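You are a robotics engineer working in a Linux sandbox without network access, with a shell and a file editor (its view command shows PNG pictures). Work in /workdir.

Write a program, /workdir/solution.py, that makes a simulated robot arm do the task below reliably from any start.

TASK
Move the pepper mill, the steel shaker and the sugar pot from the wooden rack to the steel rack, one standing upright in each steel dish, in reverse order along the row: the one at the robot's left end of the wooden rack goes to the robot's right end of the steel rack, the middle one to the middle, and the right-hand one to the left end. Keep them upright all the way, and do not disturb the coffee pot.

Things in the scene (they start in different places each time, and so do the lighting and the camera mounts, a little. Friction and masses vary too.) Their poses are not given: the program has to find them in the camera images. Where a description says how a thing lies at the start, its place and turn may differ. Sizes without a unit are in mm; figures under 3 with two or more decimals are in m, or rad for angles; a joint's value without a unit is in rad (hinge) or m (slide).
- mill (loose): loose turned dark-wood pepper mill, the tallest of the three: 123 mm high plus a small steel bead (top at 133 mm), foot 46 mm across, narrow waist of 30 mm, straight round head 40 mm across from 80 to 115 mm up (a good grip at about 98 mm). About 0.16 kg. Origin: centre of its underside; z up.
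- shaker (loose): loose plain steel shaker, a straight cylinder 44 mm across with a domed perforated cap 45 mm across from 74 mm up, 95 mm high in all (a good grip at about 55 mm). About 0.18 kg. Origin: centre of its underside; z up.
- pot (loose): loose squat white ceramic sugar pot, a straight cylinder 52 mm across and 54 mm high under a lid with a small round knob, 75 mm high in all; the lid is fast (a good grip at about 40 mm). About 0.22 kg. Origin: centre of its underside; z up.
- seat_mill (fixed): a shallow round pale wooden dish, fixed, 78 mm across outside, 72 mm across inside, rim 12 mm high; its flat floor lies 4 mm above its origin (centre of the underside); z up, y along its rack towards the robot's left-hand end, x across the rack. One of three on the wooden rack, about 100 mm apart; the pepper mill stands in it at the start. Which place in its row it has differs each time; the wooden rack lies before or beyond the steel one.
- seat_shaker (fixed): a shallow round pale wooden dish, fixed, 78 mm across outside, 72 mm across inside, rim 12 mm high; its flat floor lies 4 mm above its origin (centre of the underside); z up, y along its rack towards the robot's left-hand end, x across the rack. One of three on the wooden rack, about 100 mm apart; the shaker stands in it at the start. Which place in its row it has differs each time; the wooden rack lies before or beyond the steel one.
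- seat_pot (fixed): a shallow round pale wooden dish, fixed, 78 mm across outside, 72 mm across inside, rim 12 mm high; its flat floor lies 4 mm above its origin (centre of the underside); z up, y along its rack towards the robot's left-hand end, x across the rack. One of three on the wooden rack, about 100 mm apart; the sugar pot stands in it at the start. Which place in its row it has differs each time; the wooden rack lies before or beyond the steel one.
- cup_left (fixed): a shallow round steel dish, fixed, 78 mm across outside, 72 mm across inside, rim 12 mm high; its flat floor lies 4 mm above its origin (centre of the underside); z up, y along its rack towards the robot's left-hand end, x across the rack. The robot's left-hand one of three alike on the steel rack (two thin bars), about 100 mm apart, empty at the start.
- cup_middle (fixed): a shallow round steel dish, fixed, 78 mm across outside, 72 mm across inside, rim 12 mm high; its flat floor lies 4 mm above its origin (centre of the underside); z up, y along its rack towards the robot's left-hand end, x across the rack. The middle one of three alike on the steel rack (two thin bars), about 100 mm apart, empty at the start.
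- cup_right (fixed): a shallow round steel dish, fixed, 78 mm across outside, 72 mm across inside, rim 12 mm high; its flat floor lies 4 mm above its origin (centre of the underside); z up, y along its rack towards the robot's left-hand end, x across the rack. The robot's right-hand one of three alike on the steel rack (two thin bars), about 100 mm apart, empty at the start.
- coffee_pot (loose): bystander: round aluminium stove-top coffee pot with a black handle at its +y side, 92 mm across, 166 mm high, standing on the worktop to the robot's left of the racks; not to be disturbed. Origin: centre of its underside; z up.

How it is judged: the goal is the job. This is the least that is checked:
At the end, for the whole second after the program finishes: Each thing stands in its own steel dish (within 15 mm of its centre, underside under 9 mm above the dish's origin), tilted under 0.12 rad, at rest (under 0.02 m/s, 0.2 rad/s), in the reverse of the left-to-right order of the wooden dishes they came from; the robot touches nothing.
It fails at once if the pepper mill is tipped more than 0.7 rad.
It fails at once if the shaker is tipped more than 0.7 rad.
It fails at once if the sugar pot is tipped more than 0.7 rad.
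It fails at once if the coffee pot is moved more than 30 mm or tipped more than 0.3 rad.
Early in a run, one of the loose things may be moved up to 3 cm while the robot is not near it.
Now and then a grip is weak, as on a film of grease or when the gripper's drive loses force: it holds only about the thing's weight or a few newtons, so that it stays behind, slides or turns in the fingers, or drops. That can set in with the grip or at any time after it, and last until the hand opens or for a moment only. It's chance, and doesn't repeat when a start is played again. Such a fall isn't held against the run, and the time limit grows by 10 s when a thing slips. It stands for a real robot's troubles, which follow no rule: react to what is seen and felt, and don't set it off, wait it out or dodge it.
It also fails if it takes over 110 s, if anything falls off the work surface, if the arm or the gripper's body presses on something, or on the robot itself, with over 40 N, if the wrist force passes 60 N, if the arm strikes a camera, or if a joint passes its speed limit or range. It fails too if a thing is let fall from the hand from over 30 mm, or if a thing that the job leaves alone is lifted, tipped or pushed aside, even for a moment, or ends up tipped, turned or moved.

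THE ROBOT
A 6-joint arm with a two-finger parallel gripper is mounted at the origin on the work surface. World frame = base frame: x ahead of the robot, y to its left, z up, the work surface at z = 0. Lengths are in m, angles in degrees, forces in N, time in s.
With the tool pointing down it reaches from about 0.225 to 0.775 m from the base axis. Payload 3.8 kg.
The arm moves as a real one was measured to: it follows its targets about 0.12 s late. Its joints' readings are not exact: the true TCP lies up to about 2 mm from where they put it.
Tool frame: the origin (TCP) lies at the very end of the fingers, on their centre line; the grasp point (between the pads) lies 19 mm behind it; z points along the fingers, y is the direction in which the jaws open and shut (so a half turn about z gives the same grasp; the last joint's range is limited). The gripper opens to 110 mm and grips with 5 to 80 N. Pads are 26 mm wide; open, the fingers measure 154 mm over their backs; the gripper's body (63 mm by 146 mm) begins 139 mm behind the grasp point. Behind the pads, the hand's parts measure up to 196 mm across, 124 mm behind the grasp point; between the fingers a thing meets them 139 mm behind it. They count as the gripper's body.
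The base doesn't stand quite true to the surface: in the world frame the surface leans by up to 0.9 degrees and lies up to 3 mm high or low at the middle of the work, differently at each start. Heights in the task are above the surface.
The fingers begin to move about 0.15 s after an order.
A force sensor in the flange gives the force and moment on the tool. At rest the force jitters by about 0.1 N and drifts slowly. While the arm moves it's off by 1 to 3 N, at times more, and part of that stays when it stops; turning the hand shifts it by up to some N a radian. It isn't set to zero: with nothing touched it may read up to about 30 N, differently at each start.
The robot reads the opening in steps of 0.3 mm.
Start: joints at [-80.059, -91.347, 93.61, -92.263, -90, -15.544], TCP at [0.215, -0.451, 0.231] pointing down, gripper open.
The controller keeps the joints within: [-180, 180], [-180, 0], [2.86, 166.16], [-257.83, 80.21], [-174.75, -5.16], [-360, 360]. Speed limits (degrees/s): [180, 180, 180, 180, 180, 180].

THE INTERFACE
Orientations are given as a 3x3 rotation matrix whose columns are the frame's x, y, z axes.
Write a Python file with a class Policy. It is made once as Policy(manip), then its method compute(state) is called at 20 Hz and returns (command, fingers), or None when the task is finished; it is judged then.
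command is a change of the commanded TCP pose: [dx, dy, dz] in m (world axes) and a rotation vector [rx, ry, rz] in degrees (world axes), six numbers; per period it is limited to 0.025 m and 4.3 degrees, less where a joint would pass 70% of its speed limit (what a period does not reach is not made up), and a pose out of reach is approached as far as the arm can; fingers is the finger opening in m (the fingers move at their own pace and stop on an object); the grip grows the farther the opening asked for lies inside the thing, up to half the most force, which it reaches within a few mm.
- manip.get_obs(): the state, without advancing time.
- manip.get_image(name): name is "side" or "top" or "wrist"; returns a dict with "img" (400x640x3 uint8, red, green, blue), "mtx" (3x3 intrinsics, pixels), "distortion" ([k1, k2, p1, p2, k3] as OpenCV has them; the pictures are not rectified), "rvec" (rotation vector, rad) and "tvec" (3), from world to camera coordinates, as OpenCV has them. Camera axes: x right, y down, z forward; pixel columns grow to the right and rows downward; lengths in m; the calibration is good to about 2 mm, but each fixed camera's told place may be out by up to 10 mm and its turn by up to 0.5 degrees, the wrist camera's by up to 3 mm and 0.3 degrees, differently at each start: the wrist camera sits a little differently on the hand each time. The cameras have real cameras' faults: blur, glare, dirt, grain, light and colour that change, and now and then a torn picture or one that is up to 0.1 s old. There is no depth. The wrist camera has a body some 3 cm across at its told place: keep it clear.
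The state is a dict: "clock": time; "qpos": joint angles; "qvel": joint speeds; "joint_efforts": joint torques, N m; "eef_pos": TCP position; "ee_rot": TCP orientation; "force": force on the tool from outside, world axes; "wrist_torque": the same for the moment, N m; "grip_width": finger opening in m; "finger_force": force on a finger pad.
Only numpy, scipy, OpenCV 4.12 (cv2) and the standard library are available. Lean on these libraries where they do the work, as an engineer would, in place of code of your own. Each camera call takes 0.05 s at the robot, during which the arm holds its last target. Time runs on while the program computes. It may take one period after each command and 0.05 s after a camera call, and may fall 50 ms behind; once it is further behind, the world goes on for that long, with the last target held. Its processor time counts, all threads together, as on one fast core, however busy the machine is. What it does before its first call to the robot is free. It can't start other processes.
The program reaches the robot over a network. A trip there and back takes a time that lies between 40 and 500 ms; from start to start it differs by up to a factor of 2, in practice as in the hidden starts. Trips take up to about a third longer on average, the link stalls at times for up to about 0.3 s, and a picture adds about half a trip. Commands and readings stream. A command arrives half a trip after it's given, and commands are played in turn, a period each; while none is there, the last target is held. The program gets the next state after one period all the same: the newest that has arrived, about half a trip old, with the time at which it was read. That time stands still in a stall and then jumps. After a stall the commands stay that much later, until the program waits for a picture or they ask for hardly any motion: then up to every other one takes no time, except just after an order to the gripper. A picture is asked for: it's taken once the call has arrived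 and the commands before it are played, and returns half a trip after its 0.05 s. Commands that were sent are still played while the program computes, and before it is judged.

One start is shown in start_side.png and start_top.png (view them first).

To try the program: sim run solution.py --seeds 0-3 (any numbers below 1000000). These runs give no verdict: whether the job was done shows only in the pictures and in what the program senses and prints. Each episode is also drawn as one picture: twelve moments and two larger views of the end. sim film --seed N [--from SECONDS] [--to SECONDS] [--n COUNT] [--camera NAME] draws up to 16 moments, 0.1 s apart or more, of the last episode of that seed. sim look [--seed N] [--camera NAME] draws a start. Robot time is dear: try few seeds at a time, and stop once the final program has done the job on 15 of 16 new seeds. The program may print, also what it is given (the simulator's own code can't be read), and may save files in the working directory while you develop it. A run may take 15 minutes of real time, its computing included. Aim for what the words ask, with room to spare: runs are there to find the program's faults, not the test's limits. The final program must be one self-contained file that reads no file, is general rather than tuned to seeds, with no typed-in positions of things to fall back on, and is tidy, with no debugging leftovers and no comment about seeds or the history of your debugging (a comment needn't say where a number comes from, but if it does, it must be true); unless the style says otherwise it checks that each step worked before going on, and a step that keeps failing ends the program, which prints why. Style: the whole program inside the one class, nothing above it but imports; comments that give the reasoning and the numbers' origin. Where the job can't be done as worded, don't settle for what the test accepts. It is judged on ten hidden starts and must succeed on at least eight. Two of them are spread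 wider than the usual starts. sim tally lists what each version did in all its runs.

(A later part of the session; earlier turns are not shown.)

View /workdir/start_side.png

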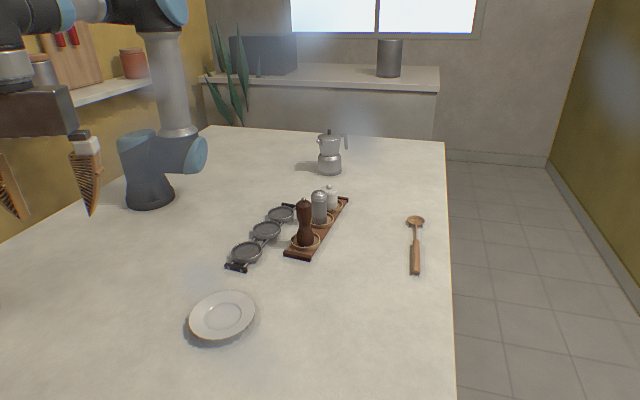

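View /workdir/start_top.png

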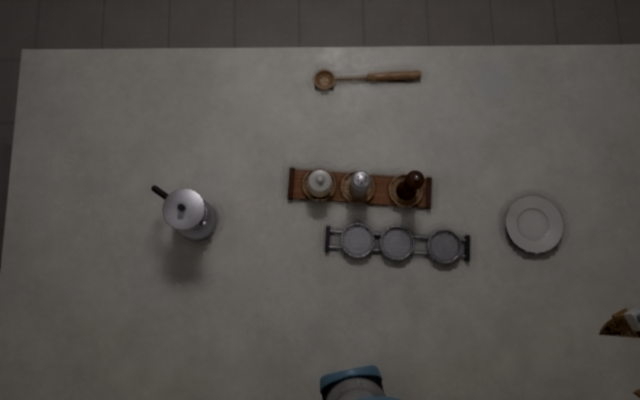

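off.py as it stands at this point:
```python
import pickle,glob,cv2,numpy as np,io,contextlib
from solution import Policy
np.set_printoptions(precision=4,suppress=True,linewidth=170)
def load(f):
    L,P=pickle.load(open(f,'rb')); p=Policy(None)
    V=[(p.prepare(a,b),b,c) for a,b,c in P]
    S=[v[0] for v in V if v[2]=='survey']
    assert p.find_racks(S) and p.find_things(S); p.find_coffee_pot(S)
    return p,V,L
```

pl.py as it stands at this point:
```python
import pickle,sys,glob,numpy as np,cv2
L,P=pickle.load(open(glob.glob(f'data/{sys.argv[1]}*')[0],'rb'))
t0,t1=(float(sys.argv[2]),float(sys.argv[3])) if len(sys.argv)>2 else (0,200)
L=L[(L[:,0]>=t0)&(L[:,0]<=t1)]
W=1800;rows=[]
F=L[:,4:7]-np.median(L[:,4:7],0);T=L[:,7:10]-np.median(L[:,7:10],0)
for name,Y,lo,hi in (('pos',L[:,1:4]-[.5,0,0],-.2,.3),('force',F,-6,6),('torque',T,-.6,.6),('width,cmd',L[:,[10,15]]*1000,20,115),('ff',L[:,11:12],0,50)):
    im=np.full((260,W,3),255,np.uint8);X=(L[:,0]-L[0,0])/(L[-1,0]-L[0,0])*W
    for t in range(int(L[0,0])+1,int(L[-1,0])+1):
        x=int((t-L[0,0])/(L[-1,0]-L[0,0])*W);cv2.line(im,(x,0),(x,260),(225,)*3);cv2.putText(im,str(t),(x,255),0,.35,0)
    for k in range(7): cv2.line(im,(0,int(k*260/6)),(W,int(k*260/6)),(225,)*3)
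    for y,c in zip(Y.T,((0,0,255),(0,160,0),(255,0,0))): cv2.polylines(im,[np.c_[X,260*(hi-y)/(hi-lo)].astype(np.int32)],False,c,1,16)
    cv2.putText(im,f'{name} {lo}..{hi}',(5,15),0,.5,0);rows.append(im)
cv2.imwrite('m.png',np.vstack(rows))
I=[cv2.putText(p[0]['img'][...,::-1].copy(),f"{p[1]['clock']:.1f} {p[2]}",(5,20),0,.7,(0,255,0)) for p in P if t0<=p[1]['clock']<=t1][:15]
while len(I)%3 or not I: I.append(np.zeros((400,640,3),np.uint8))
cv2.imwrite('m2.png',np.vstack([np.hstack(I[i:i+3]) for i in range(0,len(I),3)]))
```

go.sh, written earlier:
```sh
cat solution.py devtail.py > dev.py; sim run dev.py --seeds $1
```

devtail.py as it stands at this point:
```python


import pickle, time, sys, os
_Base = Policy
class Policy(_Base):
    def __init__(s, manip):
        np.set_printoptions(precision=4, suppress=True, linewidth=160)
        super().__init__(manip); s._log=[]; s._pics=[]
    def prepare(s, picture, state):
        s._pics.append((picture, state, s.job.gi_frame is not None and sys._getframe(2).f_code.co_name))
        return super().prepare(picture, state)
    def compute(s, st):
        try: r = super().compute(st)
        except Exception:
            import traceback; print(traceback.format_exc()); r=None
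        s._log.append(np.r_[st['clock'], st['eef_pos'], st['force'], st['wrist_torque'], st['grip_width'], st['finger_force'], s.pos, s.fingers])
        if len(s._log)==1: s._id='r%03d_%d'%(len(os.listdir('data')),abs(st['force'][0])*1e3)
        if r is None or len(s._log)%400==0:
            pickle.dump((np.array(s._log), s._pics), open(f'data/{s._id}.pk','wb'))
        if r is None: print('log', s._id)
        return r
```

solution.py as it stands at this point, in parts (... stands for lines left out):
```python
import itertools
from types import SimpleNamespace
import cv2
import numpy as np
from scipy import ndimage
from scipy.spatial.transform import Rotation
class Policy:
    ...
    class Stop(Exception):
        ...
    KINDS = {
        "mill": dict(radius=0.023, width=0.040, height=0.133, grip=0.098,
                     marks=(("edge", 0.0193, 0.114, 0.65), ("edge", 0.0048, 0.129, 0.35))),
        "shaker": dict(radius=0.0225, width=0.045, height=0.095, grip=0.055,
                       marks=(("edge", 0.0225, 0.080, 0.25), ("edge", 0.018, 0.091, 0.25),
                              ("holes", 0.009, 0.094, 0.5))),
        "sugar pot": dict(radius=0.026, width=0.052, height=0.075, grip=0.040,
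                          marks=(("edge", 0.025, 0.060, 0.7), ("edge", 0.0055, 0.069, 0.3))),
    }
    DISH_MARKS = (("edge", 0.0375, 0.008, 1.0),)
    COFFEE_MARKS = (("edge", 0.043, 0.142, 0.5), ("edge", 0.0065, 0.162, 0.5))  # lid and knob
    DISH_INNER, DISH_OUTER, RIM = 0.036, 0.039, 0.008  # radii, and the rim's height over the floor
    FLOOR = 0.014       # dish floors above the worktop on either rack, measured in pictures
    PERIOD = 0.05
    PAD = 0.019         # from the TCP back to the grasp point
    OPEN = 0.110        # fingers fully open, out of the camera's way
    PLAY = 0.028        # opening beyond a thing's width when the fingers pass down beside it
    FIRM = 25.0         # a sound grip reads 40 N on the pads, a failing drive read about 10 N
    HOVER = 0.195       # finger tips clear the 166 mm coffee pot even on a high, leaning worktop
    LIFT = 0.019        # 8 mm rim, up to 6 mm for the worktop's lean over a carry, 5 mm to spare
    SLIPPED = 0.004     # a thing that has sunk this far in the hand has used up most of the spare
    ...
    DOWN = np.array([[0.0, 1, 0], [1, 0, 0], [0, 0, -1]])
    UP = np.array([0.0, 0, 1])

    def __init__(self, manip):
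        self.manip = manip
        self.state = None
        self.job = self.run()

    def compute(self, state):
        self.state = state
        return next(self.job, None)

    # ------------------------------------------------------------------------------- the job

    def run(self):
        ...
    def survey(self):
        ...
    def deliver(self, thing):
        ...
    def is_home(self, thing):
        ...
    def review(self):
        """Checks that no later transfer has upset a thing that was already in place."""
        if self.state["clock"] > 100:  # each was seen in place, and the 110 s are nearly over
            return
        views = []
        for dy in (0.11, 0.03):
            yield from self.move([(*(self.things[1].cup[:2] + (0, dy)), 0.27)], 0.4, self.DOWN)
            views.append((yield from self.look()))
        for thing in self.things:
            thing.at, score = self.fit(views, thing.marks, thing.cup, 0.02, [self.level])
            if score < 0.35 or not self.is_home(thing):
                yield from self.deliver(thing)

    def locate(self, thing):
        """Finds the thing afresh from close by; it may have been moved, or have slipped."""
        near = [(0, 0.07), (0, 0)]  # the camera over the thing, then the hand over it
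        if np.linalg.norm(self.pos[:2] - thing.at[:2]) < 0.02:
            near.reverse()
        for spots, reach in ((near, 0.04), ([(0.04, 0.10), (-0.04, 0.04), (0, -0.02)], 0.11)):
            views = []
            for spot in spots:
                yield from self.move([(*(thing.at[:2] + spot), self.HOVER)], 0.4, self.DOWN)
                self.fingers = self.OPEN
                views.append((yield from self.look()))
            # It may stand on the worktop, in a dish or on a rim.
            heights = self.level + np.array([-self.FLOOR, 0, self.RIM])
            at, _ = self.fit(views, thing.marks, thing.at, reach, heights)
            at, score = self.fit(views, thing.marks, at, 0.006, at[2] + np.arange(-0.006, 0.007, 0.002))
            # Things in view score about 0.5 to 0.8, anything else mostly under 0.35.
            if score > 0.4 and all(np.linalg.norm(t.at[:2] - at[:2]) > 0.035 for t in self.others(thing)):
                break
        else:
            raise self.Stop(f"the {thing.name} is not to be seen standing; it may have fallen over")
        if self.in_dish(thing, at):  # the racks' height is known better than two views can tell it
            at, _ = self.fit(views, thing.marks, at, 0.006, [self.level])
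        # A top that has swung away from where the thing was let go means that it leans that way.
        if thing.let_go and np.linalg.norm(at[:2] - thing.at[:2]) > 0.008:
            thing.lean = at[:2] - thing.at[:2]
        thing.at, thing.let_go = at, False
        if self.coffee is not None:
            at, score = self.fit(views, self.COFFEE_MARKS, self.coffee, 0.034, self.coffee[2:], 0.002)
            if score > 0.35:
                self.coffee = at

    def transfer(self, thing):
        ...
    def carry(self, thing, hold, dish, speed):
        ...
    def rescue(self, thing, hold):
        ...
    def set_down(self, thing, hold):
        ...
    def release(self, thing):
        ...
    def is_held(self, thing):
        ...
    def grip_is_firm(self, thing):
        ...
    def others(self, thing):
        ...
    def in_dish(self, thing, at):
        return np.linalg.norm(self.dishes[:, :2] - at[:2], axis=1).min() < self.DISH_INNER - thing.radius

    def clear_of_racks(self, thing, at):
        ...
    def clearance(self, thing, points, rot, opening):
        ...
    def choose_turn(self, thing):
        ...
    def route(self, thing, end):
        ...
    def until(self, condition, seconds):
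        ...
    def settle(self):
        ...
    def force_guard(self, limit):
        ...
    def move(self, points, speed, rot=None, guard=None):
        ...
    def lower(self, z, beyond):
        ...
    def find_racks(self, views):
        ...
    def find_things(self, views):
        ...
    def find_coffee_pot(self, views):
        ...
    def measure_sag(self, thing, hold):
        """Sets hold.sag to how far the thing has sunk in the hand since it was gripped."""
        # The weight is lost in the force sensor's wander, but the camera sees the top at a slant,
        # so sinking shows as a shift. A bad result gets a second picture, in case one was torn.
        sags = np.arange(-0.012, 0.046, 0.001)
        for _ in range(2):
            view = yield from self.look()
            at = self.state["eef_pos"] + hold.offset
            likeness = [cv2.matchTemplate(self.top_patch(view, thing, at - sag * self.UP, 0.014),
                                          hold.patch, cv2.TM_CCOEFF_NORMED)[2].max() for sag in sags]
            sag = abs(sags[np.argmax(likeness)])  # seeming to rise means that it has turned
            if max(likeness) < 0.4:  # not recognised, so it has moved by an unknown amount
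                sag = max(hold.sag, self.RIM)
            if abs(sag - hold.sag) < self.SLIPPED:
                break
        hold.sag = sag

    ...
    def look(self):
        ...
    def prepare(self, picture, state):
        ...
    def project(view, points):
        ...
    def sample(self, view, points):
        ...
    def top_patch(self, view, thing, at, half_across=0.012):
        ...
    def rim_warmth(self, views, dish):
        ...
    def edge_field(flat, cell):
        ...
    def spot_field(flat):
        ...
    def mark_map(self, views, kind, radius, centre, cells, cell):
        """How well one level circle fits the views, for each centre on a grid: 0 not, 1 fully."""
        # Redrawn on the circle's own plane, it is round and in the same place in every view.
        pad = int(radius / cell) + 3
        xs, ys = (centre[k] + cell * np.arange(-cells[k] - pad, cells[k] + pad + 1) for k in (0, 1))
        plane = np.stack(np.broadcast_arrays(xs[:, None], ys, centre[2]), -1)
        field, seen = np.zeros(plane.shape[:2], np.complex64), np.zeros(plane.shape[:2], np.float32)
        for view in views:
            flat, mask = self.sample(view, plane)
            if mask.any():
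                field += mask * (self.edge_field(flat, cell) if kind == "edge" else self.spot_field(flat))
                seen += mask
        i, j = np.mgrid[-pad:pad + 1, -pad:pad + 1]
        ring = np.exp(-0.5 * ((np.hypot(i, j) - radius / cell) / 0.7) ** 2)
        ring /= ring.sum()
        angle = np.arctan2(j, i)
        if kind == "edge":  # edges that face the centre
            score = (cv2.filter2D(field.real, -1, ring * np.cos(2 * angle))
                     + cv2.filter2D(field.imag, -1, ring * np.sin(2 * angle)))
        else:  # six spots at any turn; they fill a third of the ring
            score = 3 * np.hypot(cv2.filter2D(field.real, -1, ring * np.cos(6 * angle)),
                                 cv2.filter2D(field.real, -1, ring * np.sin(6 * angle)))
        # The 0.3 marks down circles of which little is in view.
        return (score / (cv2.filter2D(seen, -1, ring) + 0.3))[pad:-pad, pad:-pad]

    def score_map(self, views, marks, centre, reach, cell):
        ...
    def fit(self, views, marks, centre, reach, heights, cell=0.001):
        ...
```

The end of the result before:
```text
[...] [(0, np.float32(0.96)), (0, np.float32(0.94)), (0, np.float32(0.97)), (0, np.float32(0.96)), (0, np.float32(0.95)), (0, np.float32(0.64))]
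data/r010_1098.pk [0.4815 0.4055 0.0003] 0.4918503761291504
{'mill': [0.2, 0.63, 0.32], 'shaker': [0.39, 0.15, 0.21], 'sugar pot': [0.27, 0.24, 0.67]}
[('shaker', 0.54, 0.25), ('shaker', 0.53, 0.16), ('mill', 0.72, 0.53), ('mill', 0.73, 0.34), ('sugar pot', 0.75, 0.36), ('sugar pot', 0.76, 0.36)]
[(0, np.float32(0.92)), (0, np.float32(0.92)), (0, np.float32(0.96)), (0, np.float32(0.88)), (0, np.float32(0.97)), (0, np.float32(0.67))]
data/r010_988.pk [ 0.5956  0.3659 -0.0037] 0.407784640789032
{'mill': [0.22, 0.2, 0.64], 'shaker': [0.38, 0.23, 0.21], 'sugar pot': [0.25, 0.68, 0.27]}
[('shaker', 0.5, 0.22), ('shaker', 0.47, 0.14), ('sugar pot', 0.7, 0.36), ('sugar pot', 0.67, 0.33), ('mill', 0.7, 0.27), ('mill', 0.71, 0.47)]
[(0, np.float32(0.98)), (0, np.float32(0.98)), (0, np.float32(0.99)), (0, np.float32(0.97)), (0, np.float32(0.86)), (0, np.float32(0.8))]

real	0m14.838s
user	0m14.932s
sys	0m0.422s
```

```bash
cd /workdir; python3 - <<'E'
s=open('solution.py').read()
s=s.replace("""# six spots at any turn; they fill a third of the ring
            score = 3 *""","""# six spots at any turn; they fill about a fifth of the ring
            score = 5 *""")
s=s.replace("""            # Things in view score about 0.5 to 0.8, anything else mostly under 0.35.
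            if score > 0.4 and""","""            # The thing itself scores 0.6 to 0.8, anything else seldom over 0.45.
            if score > 0.48 and""").replace("if score < 0.35 or not self.is_home","if score < 0.42 or not self.is_home")
open('solution.py','w').write(s)
s=open('devtail.py').read()
s=s.replace("    def compute(","""    def locate(s, t):
        a=t.at.copy(); s._sc=[]
        try: yield from super().locate(t)
        finally: print(' loc %.1f'%s.state['clock'], t.name, 'moved', (t.at-a).round(3), 'err', (t.at-t.cup).round(4), 'lean', t.lean, s._sc)
    def fit(s,*a,**k):
        r=super().fit(*a,**k)
        if hasattr(s,'_sc'): s._sc.append(round(r[1],2))
        return r
    def review(s):
        s._sc=[]; yield from super().review(); print(' review', s._sc, [round(np.linalg.norm(t.at-t.cup)*1e3,1).item() for t in s.things])
    def measure_sag(s,t,h):
        yield from super().measure_sag(t,h)
        if h.sag>.0015: print(' sag %.1f'%s.state['clock'], round(h.sag,3), s.state['finger_force'], s.state['grip_width'], s.pos)
    def route(s,t,e):
        r=super().route(t,e)
        if r[1]<.02 or s.rot[0,1]<.99: print(' route',r, s.rot[:2,1])
        return r
    def compute(""").replace("'r%03d_%d'%(len(os.listdir('data'))","'s%03d_%d'%(len(os.listdir('data'))")
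open('devtail.py','w').write(s)
E
sh go.sh 30-35
```

```text
seed 30: ran (19.49 s, 0.86 s of it while the program computed)
  peaks (forces smoothed over 0.04 s; joint_speed as a share of its limit): {'wrist_N': 2.44, 'joint_speed': 0.44}
  printed:
     loc 14.3 mill moved [-0. -0.  0.] err [-0.1903  0.1119  0.    ] lean None [0.71, 0.71, 0.71, 0.0]
    Traceback (most recent call last):
      File "/workdir/dev.py", line 592, in compute
        try: r = super().compute(st)
                 ~~~~~~~~~~~~~~~^^^^
      File "/workdir/dev.py", line 62, in compute
        return next(self.job, None)
      File "/workdir/dev.py", line 73, in run
        yield from self.deliver(thing)
      File "/workdir/dev.py", line 100, in deliver
        trouble = yield from self.transfer(thing)
                  ^^^^^^^^^^^^^^^^^^^^^^^^^^^^^^^
      File "/workdir/dev.py", line 181, in transfer
        yield from self.measure_sag(thing, hold)
      File "/workdir/dev.py", line 585, in measure_sag
        yield from super().measure_sag(t,h)
      File "/workdir/dev.py", line 432, in measure_sag
        likeness = [cv2.matchTemplate(self.top_patch(view, thing, at - sag * self.UP, 0.014),
                    ~~~~~~~~~~~~~~~~~~~~~~~~~~~~~~~~~~~~~~~~~~~~~~~~~~~~~~~~~~~~~~~~~~~~~~~~~
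    IndexError: index 2 is out of bounds for axis 0 with size 1
    
    log s012_2078
seed 31: ran (19.59 s, 0.85 s of it while the program computed)
  peaks (forces smoothed over 0.04 s; joint_speed as a share of its limit): {'wrist_N': 3.98, 'joint_speed': 0.43}
  printed:
     loc 14.2 sugar pot moved [ 0.    -0.001  0.   ] err [0.2583 0.1804 0.    ] lean None [0.68, 0.68, 0.0]
    Traceback (most recent call last):
      File "/workdir/dev.py", line 592, in compute
        try: r = super().compute(st)
                 ~~~~~~~~~~~~~~~^^^^
      File "/workdir/dev.py", line 62, in compute
        return next(self.job, None)
      File "/workdir/dev.py", line 73, in run
        yield from self.deliver(thing)
      File "/workdir/dev.py", line 100, in deliver
        trouble = yield from self.transfer(thing)
                  ^^^^^^^^^^^^^^^^^^^^^^^^^^^^^^^
      File "/workdir/dev.py", line 181, in transfer
        yield from self.measure_sag(thing, hold)
      File "/workdir/dev.py", line 585, in measure_sag
        yield from super().measure_sag(t,h)
      File "/workdir/dev.py", line 432, in measure_sag
        likeness = [cv2.matchTemplate(self.top_patch(view, thing, at - sag * self.UP, 0.014),
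                    ~~~~~~~~~~~~~~~~~~~~~~~~~~~~~~~~~~~~~~~~~~~~~~~~~~~~~~~~~~~~~~~~~~~~~~~~~
    IndexError: index 2 is out of bounds for axis 0 with size 1
    
    log s012_8047
seed 32: ran (19.82 s, 0.86 s of it while the program computed)
  peaks (forces smoothed over 0.04 s; joint_speed as a share of its limit): {'wrist_N': 3.69, 'joint_speed': 0.43}
  printed:
     loc 14.5 mill moved [ 0.    -0.001  0.   ] err [0.1877 0.2933 0.    ] lean None [0.69, 0.69, 0.69, 0.35]
    Traceback (most recent call last):
      File "/workdir/dev.py", line 592, in compute
        try: r = super().compute(st)
                 ~~~~~~~~~~~~~~~^^^^
      File "/workdir/dev.py", line 62, in compute
        return next(self.job, None)
      File "/workdir/dev.py", line 73, in run
        yield from self.deliver(thing)
      File "/workdir/dev.py", line 100, in deliver
        trouble = yield from self.transfer(thing)
                  ^^^^^^^^^^^^^^^^^^^^^^^^^^^^^^^
      File "/workdir/dev.py", line 181, in transfer
        yield from self.measure_sag(thing, hold)
      File "/workdir/dev.py", line 585, in measure_sag
        yield from super().measure_sag(t,h)
      File "/workdir/dev.py", line 432, in measure_sag
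        likeness = [cv2.matchTemplate(self.top_patch(view, thing, at - sag * self.UP, 0.014),
                    ~~~~~~~~~~~~~~~~~~~~~~~~~~~~~~~~~~~~~~~~~~~~~~~~~~~~~~~~~~~~~~~~~~~~~~~~~
    IndexError: index 2 is out of bounds for axis 0 with size 1
    
    log s012_3475
seed 33: ran (17.98 s, 0.85 s of it while the program computed)
  peaks (forces smoothed over 0.04 s; joint_speed as a share of its limit): {'wrist_N': 2.4, 'joint_speed': 0.44}
  printed:
     loc 13.0 mill moved [ 0. -0.  0.] err [0.1617 0.1649 0.    ] lean None [0.72, 0.72, 0.72, 0.11]
    Traceback (most recent call last):
      File "/workdir/dev.py", line 592, in compute
        try: r = super().compute(st)
                 ~~~~~~~~~~~~~~~^^^^
      File "/workdir/dev.py", line 62, in compute
        return next(self.job, None)
      File "/workdir/dev.py", line 73, in run
        yield from self.deliver(thing)
      File "/workdir/dev.py", line 100, in deliver
        trouble = yield from self.transfer(thing)
                  ^^^^^^^^^^^^^^^^^^^^^^^^^^^^^^^
      File "/workdir/dev.py", line 181, in transfer
        yield from self.measure_sag(thing, hold)
      File "/workdir/dev.py", line 585, in measure_sag
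        yield from super().measure_sag(t,h)
      File "/workdir/dev.py", line 432, in measure_sag
        likeness = [cv2.matchTemplate(self.top_patch(view, thing, at - sag * self.UP, 0.014),
                    ~~~~~~~~~~~~~~~~~~~~~~~~~~~~~~~~~~~~~~~~~~~~~~~~~~~~~~~~~~~~~~~~~~~~~~~~~
    IndexError: index 2 is out of bounds for axis 0 with size 1
    
    log s012_662
seed 34: ran (18.68 s, 0.89 s of it while the program computed)
  peaks (forces smoothed over 0.04 s; joint_speed as a share of its limit): {'wrist_N': 2.75, 'joint_speed': 0.52}
  printed:
     loc 13.0 sugar pot moved [ 0.001 -0.     0.   ] err [-0.1562  0.2412  0.    ] lean None [0.74, 0.75, 0.75, 0.39]
    Traceback (most recent call last):
      File "/workdir/dev.py", line 592, in compute
        try: r = super().compute(st)
                 ~~~~~~~~~~~~~~~^^^^
      File "/workdir/dev.py", line 62, in compute
        return next(self.job, None)
      File "/workdir/dev.py", line 73, in run
        yield from self.deliver(thing)
      File "/workdir/dev.py", line 100, in deliver
        trouble = yield from self.transfer(thing)
                  ^^^^^^^^^^^^^^^^^^^^^^^^^^^^^^^
      File "/workdir/dev.py", line 181, in transfer
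        yield from self.measure_sag(thing, hold)
      File "/workdir/dev.py", line 585, in measure_sag
        yield from super().measure_sag(t,h)
      File "/workdir/dev.py", line 432, in measure_sag
        likeness = [cv2.matchTemplate(self.top_patch(view, thing, at - sag * self.UP, 0.014),
                    ~~~~~~~~~~~~~~~~~~~~~~~~~~~~~~~~~~~~~~~~~~~~~~~~~~~~~~~~~~~~~~~~~~~~~~~~~
    IndexError: index 2 is out of bounds for axis 0 with size 1
    
    log s015_11738
seed 35: ran (19.08 s, 0.9 s of it while the program computed)
  peaks (forces smoothed over 0.04 s; joint_speed as a share of its limit): {'wrist_N': 2.4, 'joint_speed': 0.44}
  printed:
     loc 13.5 shaker moved [-0.    -0.002  0.   ] err [0.0931 0.0744 0.    ] lean None [0.72, 0.74, 0.66, 0.0]
    Traceback (most recent call last):
      File "/workdir/dev.py", line 592, in compute
        try: r = super().compute(st)
                 ~~~~~~~~~~~~~~~^^^^
      File "/workdir/dev.py", line 62, in compute
        return next(self.job, None)
      File "/workdir/dev.py", line 73, in run
        yield from self.deliver(thing)
      File "/workdir/dev.py", line 100, in deliver
        trouble = yield from self.transfer(thing)
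                  ^^^^^^^^^^^^^^^^^^^^^^^^^^^^^^^
      File "/workdir/dev.py", line 181, in transfer
        yield from self.measure_sag(thing, hold)
      File "/workdir/dev.py", line 585, in measure_sag
        yield from super().measure_sag(t,h)
      File "/workdir/dev.py", line 432, in measure_sag
        likeness = [cv2.matchTemplate(self.top_patch(view, thing, at - sag * self.UP, 0.014),
                    ~~~~~~~~~~~~~~~~~~~~~~~~~~~~~~~~~~~~~~~~~~~~~~~~~~~~~~~~~~~~~~~~~~~~~~~~~
    IndexError: index 2 is out of bounds for axis 0 with size 1
    
    log s016_4482
seed 30 drawn, picture: /workdir/pics/film_19_30.png
seed 31 drawn, picture: /workdir/pics/film_19_31.png
seed 32 drawn, picture: /workdir/pics/film_19_32.png
seed 33 drawn, picture: /workdir/pics/film_19_33.png
seed 34 drawn, picture: /workdir/pics/film_19_34.png
seed 35 drawn, picture: /workdir/pics/film_19_35.png
6 run
```

```bash
cd /workdir; sed -i 's/TM_CCOEFF_NORMED)\[2\].max()/TM_CCOEFF_NORMED).max()/' solution.py; python3 - <<'E'
from off import *
for f in sorted(glob.glob('data/[rs]*.pk')):
    p,V,L=load(f); print(f,[((t.at-s)[:2]*1e3).round().tolist() for t,s in zip(p.things,p.dishes[3:])],p.coffee)
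E
python3 pl.py s012_8047 0 20; sh go.sh 31
```

View /workdir/m2.png

```text
data/r005_3635.pk [[-2.0, 2.0], [2.0, 1.0], [2.0, -1.0]] [ 0.602   0.3271 -0.0017]
data/r006_10085.pk [[4.0, 1.0], [1.0, -3.0], [3.0, -1.0]] [0.5194 0.3297 0.005 ]
data/r006_3088.pk [[5.0, 0.0], [-0.0, 2.0], [6.0, 4.0]] [ 0.5842  0.3547 -0.0027]
data/r006_5294.pk [[8.0, 3.0], [3.0, -1.0], [3.0, 1.0]] [0.5995 0.3784 0.0017]
data/r006_8431.pk [[-0.0, -0.0], [1.0, -4.0], [-4.0, 0.0]] [0.5495 0.3738 0.    ]
data/r010_1098.pk [[4.0, -5.0], [-1.0, -4.0], [4.0, -3.0]] [0.4815 0.4055 0.0003]
data/r010_988.pk [[-3.0, 3.0], [-2.0, 6.0], [-2.0, 3.0]] [ 0.5956  0.3659 -0.0037]
data/s012_2078.pk [[-2.0, -4.0], [3.0, -4.0], [1.0, -2.0]] [ 0.5774  0.3854 -0.0017]
data/s012_3475.pk [[0.0, 2.0], [2.0, 1.0], [-2.0, 4.0]] [0.5154 0.3422 0.0037]
data/s012_662.pk [[-0.0, 3.0], [-5.0, 6.0], [3.0, 2.0]] [ 0.5705  0.3669 -0.0023]
data/s012_8047.pk [[-2.0, -11.0], [-1.0, -2.0], [-4.0, -7.0]] [0.5614 0.3829 0.001 ]
data/s015_11738.pk [[6.0, -4.0], [1.0, -4.0], [2.0, 2.0]] [ 0.4449  0.4355 -0.0003]
data/s016_4482.pk [[-3.0, -5.0], [-1.0, 2.0], [-2.0, 1.0]] [ 0.5638  0.4179 -0.0057]
seed 31: ran (69.12 s, 1.27 s of it while the program computed)
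  peaks (forces smoothed over 0.04 s; joint_speed as a share of its limit): {'wrist_N': 14.27, 'joint_speed': 0.43}
  printed:
     loc 14.3 sugar pot moved [ 0.    -0.001  0.   ] err [0.2583 0.1803 0.    ] lean None [0.67, 0.67, 0.0]
     loc 29.8 sugar pot moved [ 0.    -0.001  0.   ] err [ 0.0002 -0.0007  0.    ] lean None [0.61, 0.61, 0.61, 0.0]
     loc 32.9 shaker moved [0. 0. 0.] err [ 0.2519 -0.0083  0.    ] lean None [0.68, 0.69, 0.68, 0.0]
     loc 47.6 shaker moved [-0.001 -0.     0.   ] err [-0.0015 -0.0005  0.    ] lean None [0.59, 0.65, 0.65, 0.0]
     loc 50.6 mill moved [ 0. -0.  0.] err [ 0.2396 -0.2228  0.    ] lean None [0.56, 0.58, 0.55, 0.0]
     loc 65.1 mill moved [ 0.002 -0.     0.   ] err [ 0.002  -0.0005  0.    ] lean None [0.59, 0.59, 0.59, 0.0]
     review [0.59, 0.61, 0.67] [0.8, 2.0, 1.6]
    Done: each thing was seen standing in its steel dish.
    log s018_8047
seed 31 drawn, picture: /workdir/pics/film_20_31.png
1 run
```

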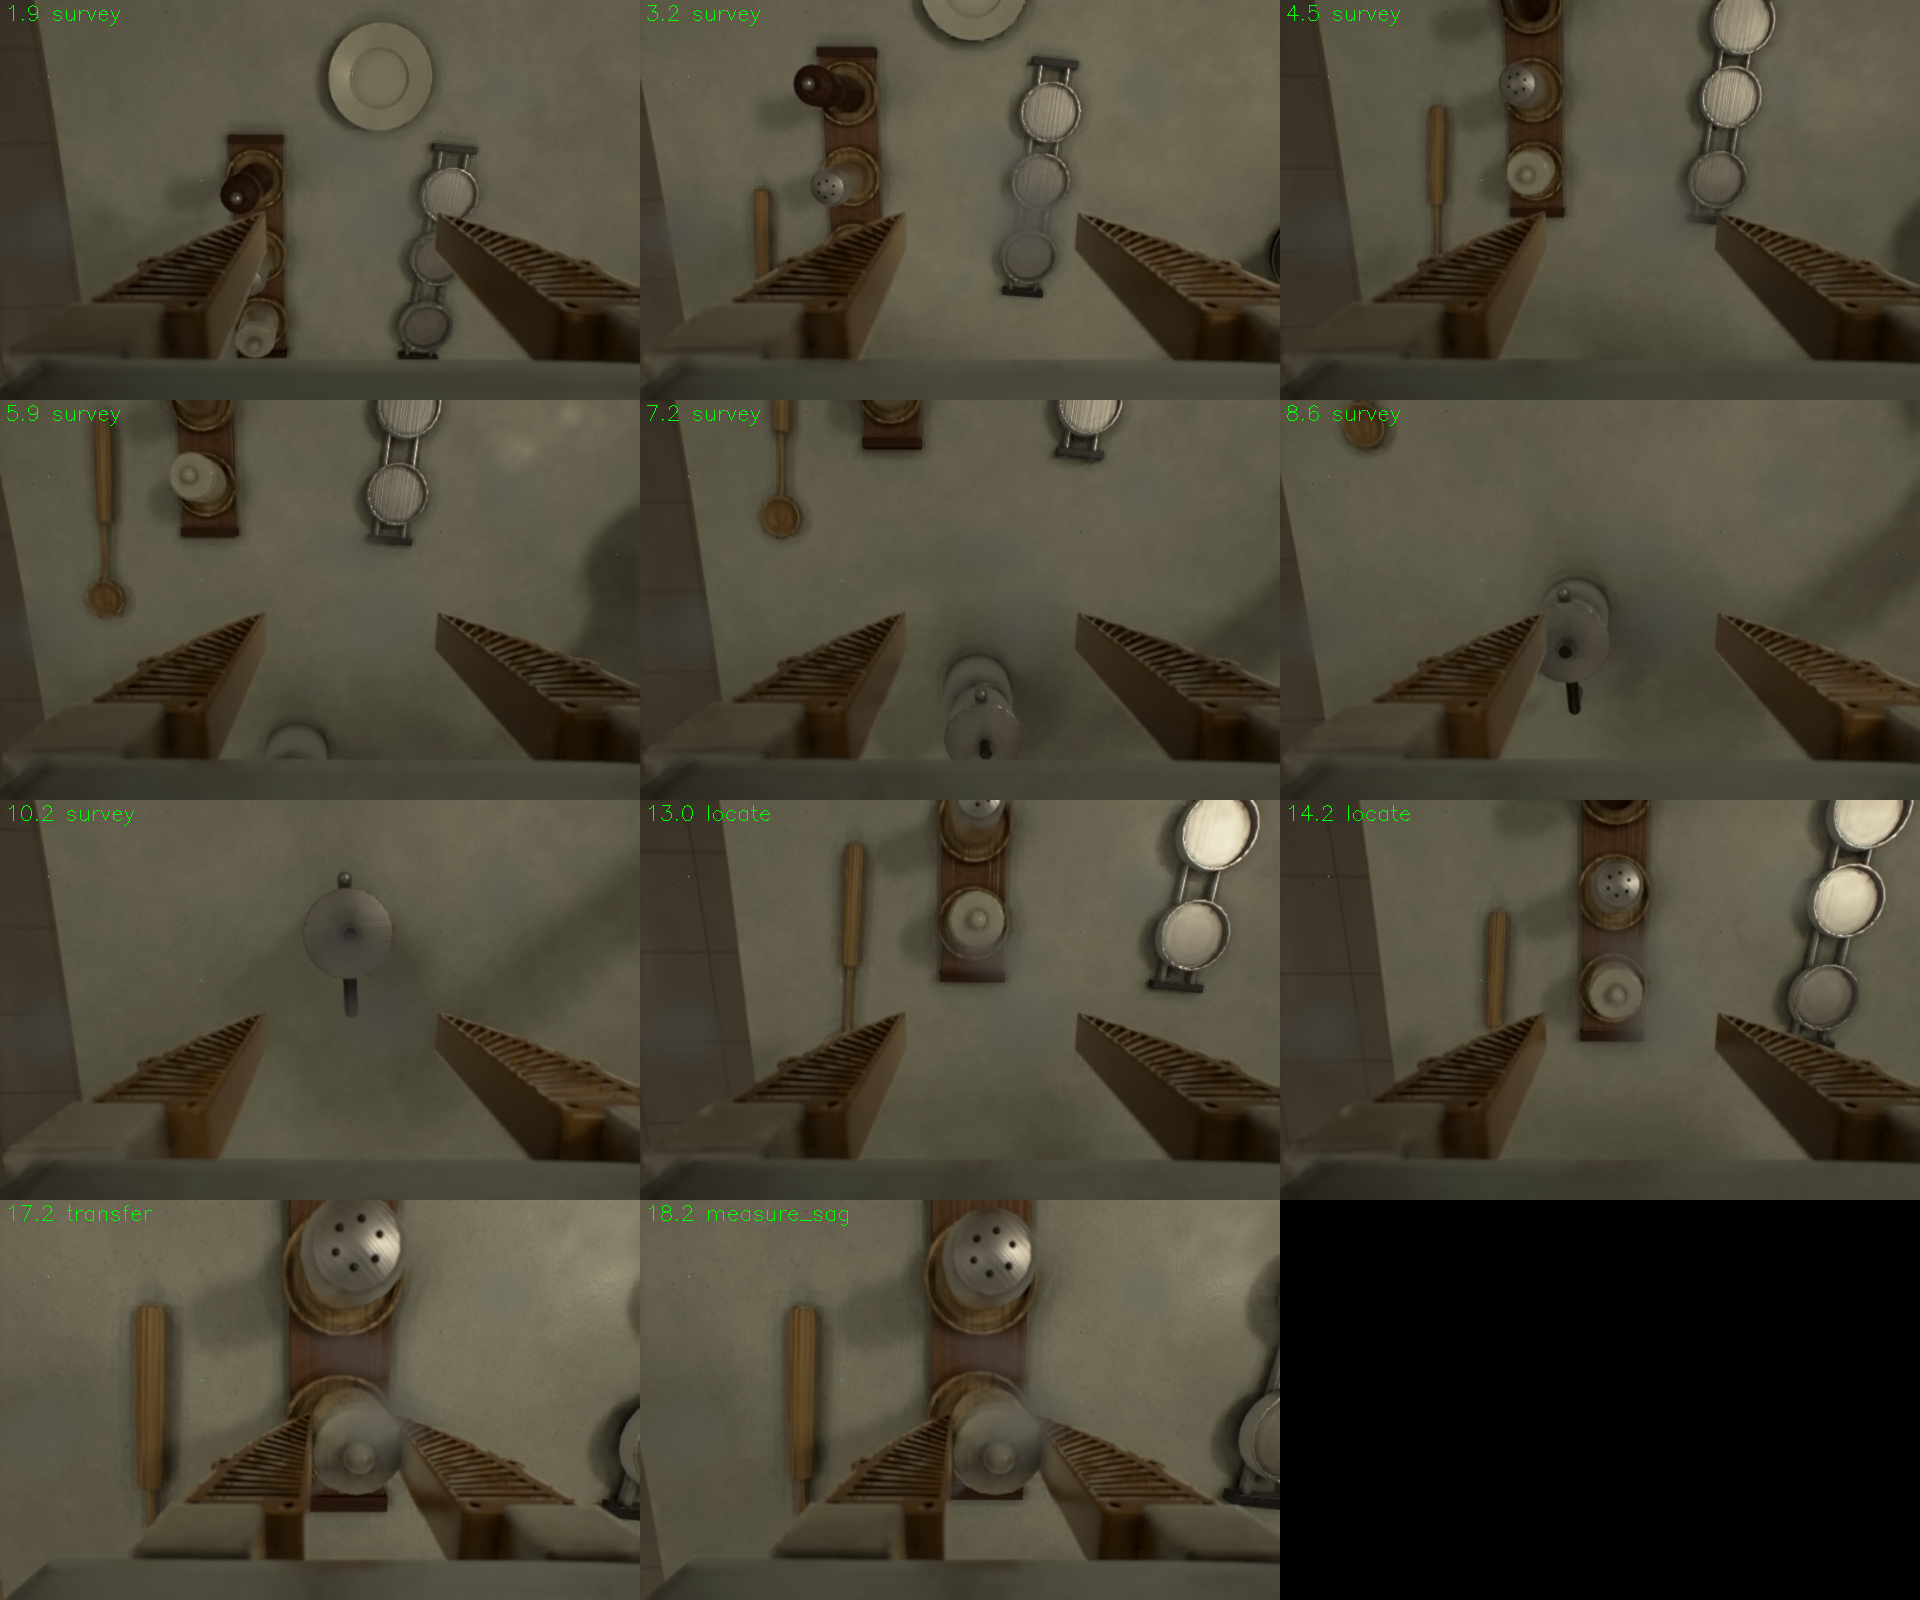

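```bash
cd /workdir; python3 - <<'E'
s=open('solution.py').read()
s=s.replace("""            # The thing itself scores 0.6 to 0.8, anything else seldom over 0.45.
            if score > 0.48 and""","""            # The thing itself scores 0.55 to 0.8, anything else seldom over 0.45. Less will do
            # right where it is expected, as dirt on the lens takes away contrast.
            enough = 0.40 if np.linalg.norm(at[:2] - thing.at[:2]) < 0.008 else 0.48
            if score > enough and""")
s=s.replace("""        return np.linalg.norm(self.dishes[:, :2] - at[:2], axis=1).min() < self.DISH_INNER - thing.radius
""","""        # The 2 mm are for the camera's error, so that a thing against the wall still counts.
        return np.linalg.norm(self.dishes[:, :2] - at[:2], axis=1).min() < self.DISH_INNER - thing.radius + 0.002
""")
open('solution.py','w').write(s)
E
cat > inj.py <<'E'

_B2=Policy
class Policy(_B2):
    _n=None; _done=(); _t=None
    def carry(s,t,h,d,v):
        if t.name not in s._done and len(s._done)<2:
            s._done+=(t.name,); r=np.random.default_rng(int(abs(s.state['force'][0])*1e4))
            s._n=-int(r.integers(5,22)); s._len=int(r.choice([2,3,1000,1000])); s._t=t; print('INJECT',t.name,s.state['clock'],s._n,s._len)
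        return (yield from super().carry(t,h,d,v))
    def compute(s,st):
        r=super().compute(st)
        if r is not None and s._n is not None:
            s._n+=1
            if r[1]>s._t.width or s._n>s._len: s._n=None
            elif s._n>0: r=(r[0],s._t.width-(.0008 if s._t.name=='shaker' else 0))
        return r
E
cat solution.py devtail.py inj.py > devi.py; sim run devi.py --seeds 32-35
```

```text
seed 32: ran (98.8 s, 1.48 s of it while the program computed)
  peaks (forces smoothed over 0.04 s; joint_speed as a share of its limit): {'wrist_N': 13.92, 'joint_speed': 0.43}
  printed:
     loc 14.5 mill moved [ 0.    -0.001  0.   ] err [0.1877 0.2933 0.    ] lean None [0.69, 0.69, 0.69, 0.35]
     sag 18.4 0.003 39.99996045476749 0.036045 [0.6304 0.1598 0.1157]
    INJECT mill 18.3833 -14 2
     sag 20.3 0.003 39.9999306522318 0.036045 [0.5325 0.0535 0.1157]
     sag 23.9 0.003 39.999979102915475 0.036045 [ 0.4424 -0.1335  0.1157]
    28.1 s, mill: the carry was disturbed
     loc 31.6 mill moved [-0.001  0.     0.   ] err [-0.0006  0.0001  0.    ] lean None [0.7, 0.71, 0.7, 0.0]
     loc 34.7 sugar pot moved [ 0. -0.  0.] err [0.1888 0.1021 0.    ] lean None [0.77, 0.77, 0.77, 0.0]
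    INJECT sugar pot 39.0417 -15 1000
     sag 44.9 0.021 1.3828326424527404 0.052065 [ 0.4903 -0.014   0.0577]
     sag 46.3 0.021 0.0 0.052065 [ 0.4903 -0.014   0.0787]
     sag 48.0 0.021 0.0 0.052065 [ 0.4382 -0.0421  0.0787]
    55.1 s, sugar pot: the carry was disturbed
     loc 62.8 sugar pot moved [ 0.063  0.035 -0.014] err [ 0.0632  0.035  -0.014 ] lean [0.0632 0.035 ] [0.33, 0.33, 0.5, 0.51, 0.0]
     route (array([ 0.4691, -0.025 ]), np.float64(0.04159160007828858)) [0.866 0.5  ]
     loc 77.0 sugar pot moved [0. 0. 0.] err [0.0001 0.0003 0.    ] lean None [0.71, 0.71, 0.71, 0.0]
     loc 79.9 shaker moved [ 0.    -0.001  0.   ] err [ 0.1854 -0.1066  0.    ] lean None [0.75, 0.77, 0.75, 0.0]
     loc 94.5 shaker moved [0. 0. 0.] err [-0.  0.  0.] lean None [0.74, 0.74, 0.74, 0.05]
     review [0.71, 0.78, 0.72] [1.7, 0.7, 0.8]
    Done: each thing was seen standing in its steel dish.
    log s019_3475
seed 33: ran (27.97 s, 1.06 s of it while the program computed)
  peaks (forces smoothed over 0.04 s; joint_speed as a share of its limit): {'wrist_N': 4.85, 'joint_speed': 0.44}
  printed:
     loc 13.0 mill moved [ 0. -0.  0.] err [0.1617 0.1649 0.    ] lean None [0.72, 0.72, 0.72, 0.11]
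    INJECT mill 16.6333 -7 1000
     sag 18.2 0.013 0.27665372095725616 0.040049999999999995 [0.6113 0.0693 0.1097]
    20.0 s, mill: the carry was disturbed
     loc 26.4 mill moved [0. 0. 0.] err [0.0888 0.115  0.    ] lean [0. 1.] [0.44, 0.43, 0.44, 0.44]
    Stopped: the mill is not to be seen standing; it may have fallen over
    log s019_662
seed 34: ran (105.99 s, 1.66 s of it while the program computed)
  peaks (forces smoothed over 0.04 s; joint_speed as a share of its limit): {'wrist_N': 11.22, 'joint_speed': 0.5}
  printed:
     loc 13.0 sugar pot moved [ 0.001 -0.     0.   ] err [-0.1563  0.2412  0.    ] lean None [0.74, 0.75, 0.75, 0.39]
    16.2 s, sugar pot: the grip is weak or empty
     loc 19.5 sugar pot moved [0.001 0.    0.   ] err [-0.1555  0.2413  0.    ] lean None [0.75, 0.75, 0.75, 0.39]
    INJECT sugar pot 23.625 -6 1000
     sag 28.8 0.025 5.496472173936198 0.052065 [0.5464 0.25   0.0537]
     sag 30.1 0.025 0.0 0.052065 [0.5464 0.25   0.0787]
     sag 31.6 0.025 0.0 0.052065 [0.5991 0.2427 0.0787]
    37.4 s, sugar pot: the carry was disturbed
     loc 44.5 sugar pot moved [-0.072  0.011 -0.014] err [-0.0969  0.2131 -0.014 ] lean [-0.0718  0.011 ] [0.32, 0.32, 0.69, 0.69, 0.11]
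     route (array([0.5768, 0.2074]), np.float64(0.028200625088633288)) [ 0.9659 -0.2588]
     loc 59.1 sugar pot moved [-0.001  0.001  0.   ] err [-0.0014  0.0007  0.    ] lean None [0.75, 0.76, 0.76, 0.0]
     loc 61.8 mill moved [ 0.    -0.001  0.   ] err [-0.1435  0.0346  0.    ] lean None [0.74, 0.74, 0.75, 0.08]
    INJECT mill 65.3333 -6 3
     sag 66.9 0.011 39.99547793646343 0.035244 [0.5406 0.1645 0.1117]
    70.6 s, mill: the carry was disturbed
     loc 73.8 mill moved [-0.001  0.    -0.014] err [-0.0718  0.0174 -0.014 ] lean [-0.  1.] [0.79, 0.79, 0.08]
     route (array([0.577 , 0.1564]), np.float64(0.05472418443247246)) [-0. -1.]
     loc 89.2 mill moved [-0.     0.002  0.   ] err [-0.0001  0.0017  0.    ] lean None [0.75, 0.75, 0.75, 0.0]
     loc 91.8 shaker moved [ 0.001 -0.001  0.   ] err [-0.1255 -0.1632  0.    ] lean None [0.7, 0.75, 0.75, 0.0]
     loc 104.5 shaker moved [-0.001 -0.     0.   ] err [-0.001 -0.     0.   ] lean None [0.72, 0.72, 0.72, 0.07]
     review [] [1.5, 1.7, 1.0]
    Done: each thing was seen standing in its steel dish.
    log s019_11738
seed 35: ran (39.79 s, 1.29 s of it while the program computed)
  peaks (forces smoothed over 0.04 s; joint_speed as a share of its limit): {'wrist_N': 7.32, 'joint_speed': 0.44}
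  printed:
     loc 13.6 shaker moved [-0.    -0.002  0.   ] err [0.0931 0.0744 0.    ] lean None [0.72, 0.74, 0.66, 0.0]
    INJECT shaker 17.75 -7 1000
     sag 23.0 0.008 9.913872923216758 0.044322 [0.4951 0.0391 0.0633]
     sag 23.9 0.008 3.143247171924468 0.044322 [0.4951 0.0391 0.0713]
     sag 25.0 0.008 0.0 0.044322 [0.4726 0.0209 0.0713]
    31.1 s, shaker: the carry was disturbed
     loc 38.1 shaker moved [0. 0. 0.] err [0.0004 0.0003 0.    ] lean [-0.  1.] [0.24, 0.24, 0.19, 0.19]
    Stopped: the shaker is not to be seen standing; it may have fallen over
    log s019_4482
seed 32 drawn, picture: /workdir/pics/film_24_32.png
seed 33 drawn, picture: /workdir/pics/film_24_33.png
seed 34 drawn, picture: /workdir/pics/film_24_34.png
seed 35 drawn, picture: /workdir/pics/film_24_35.png
4 run
```

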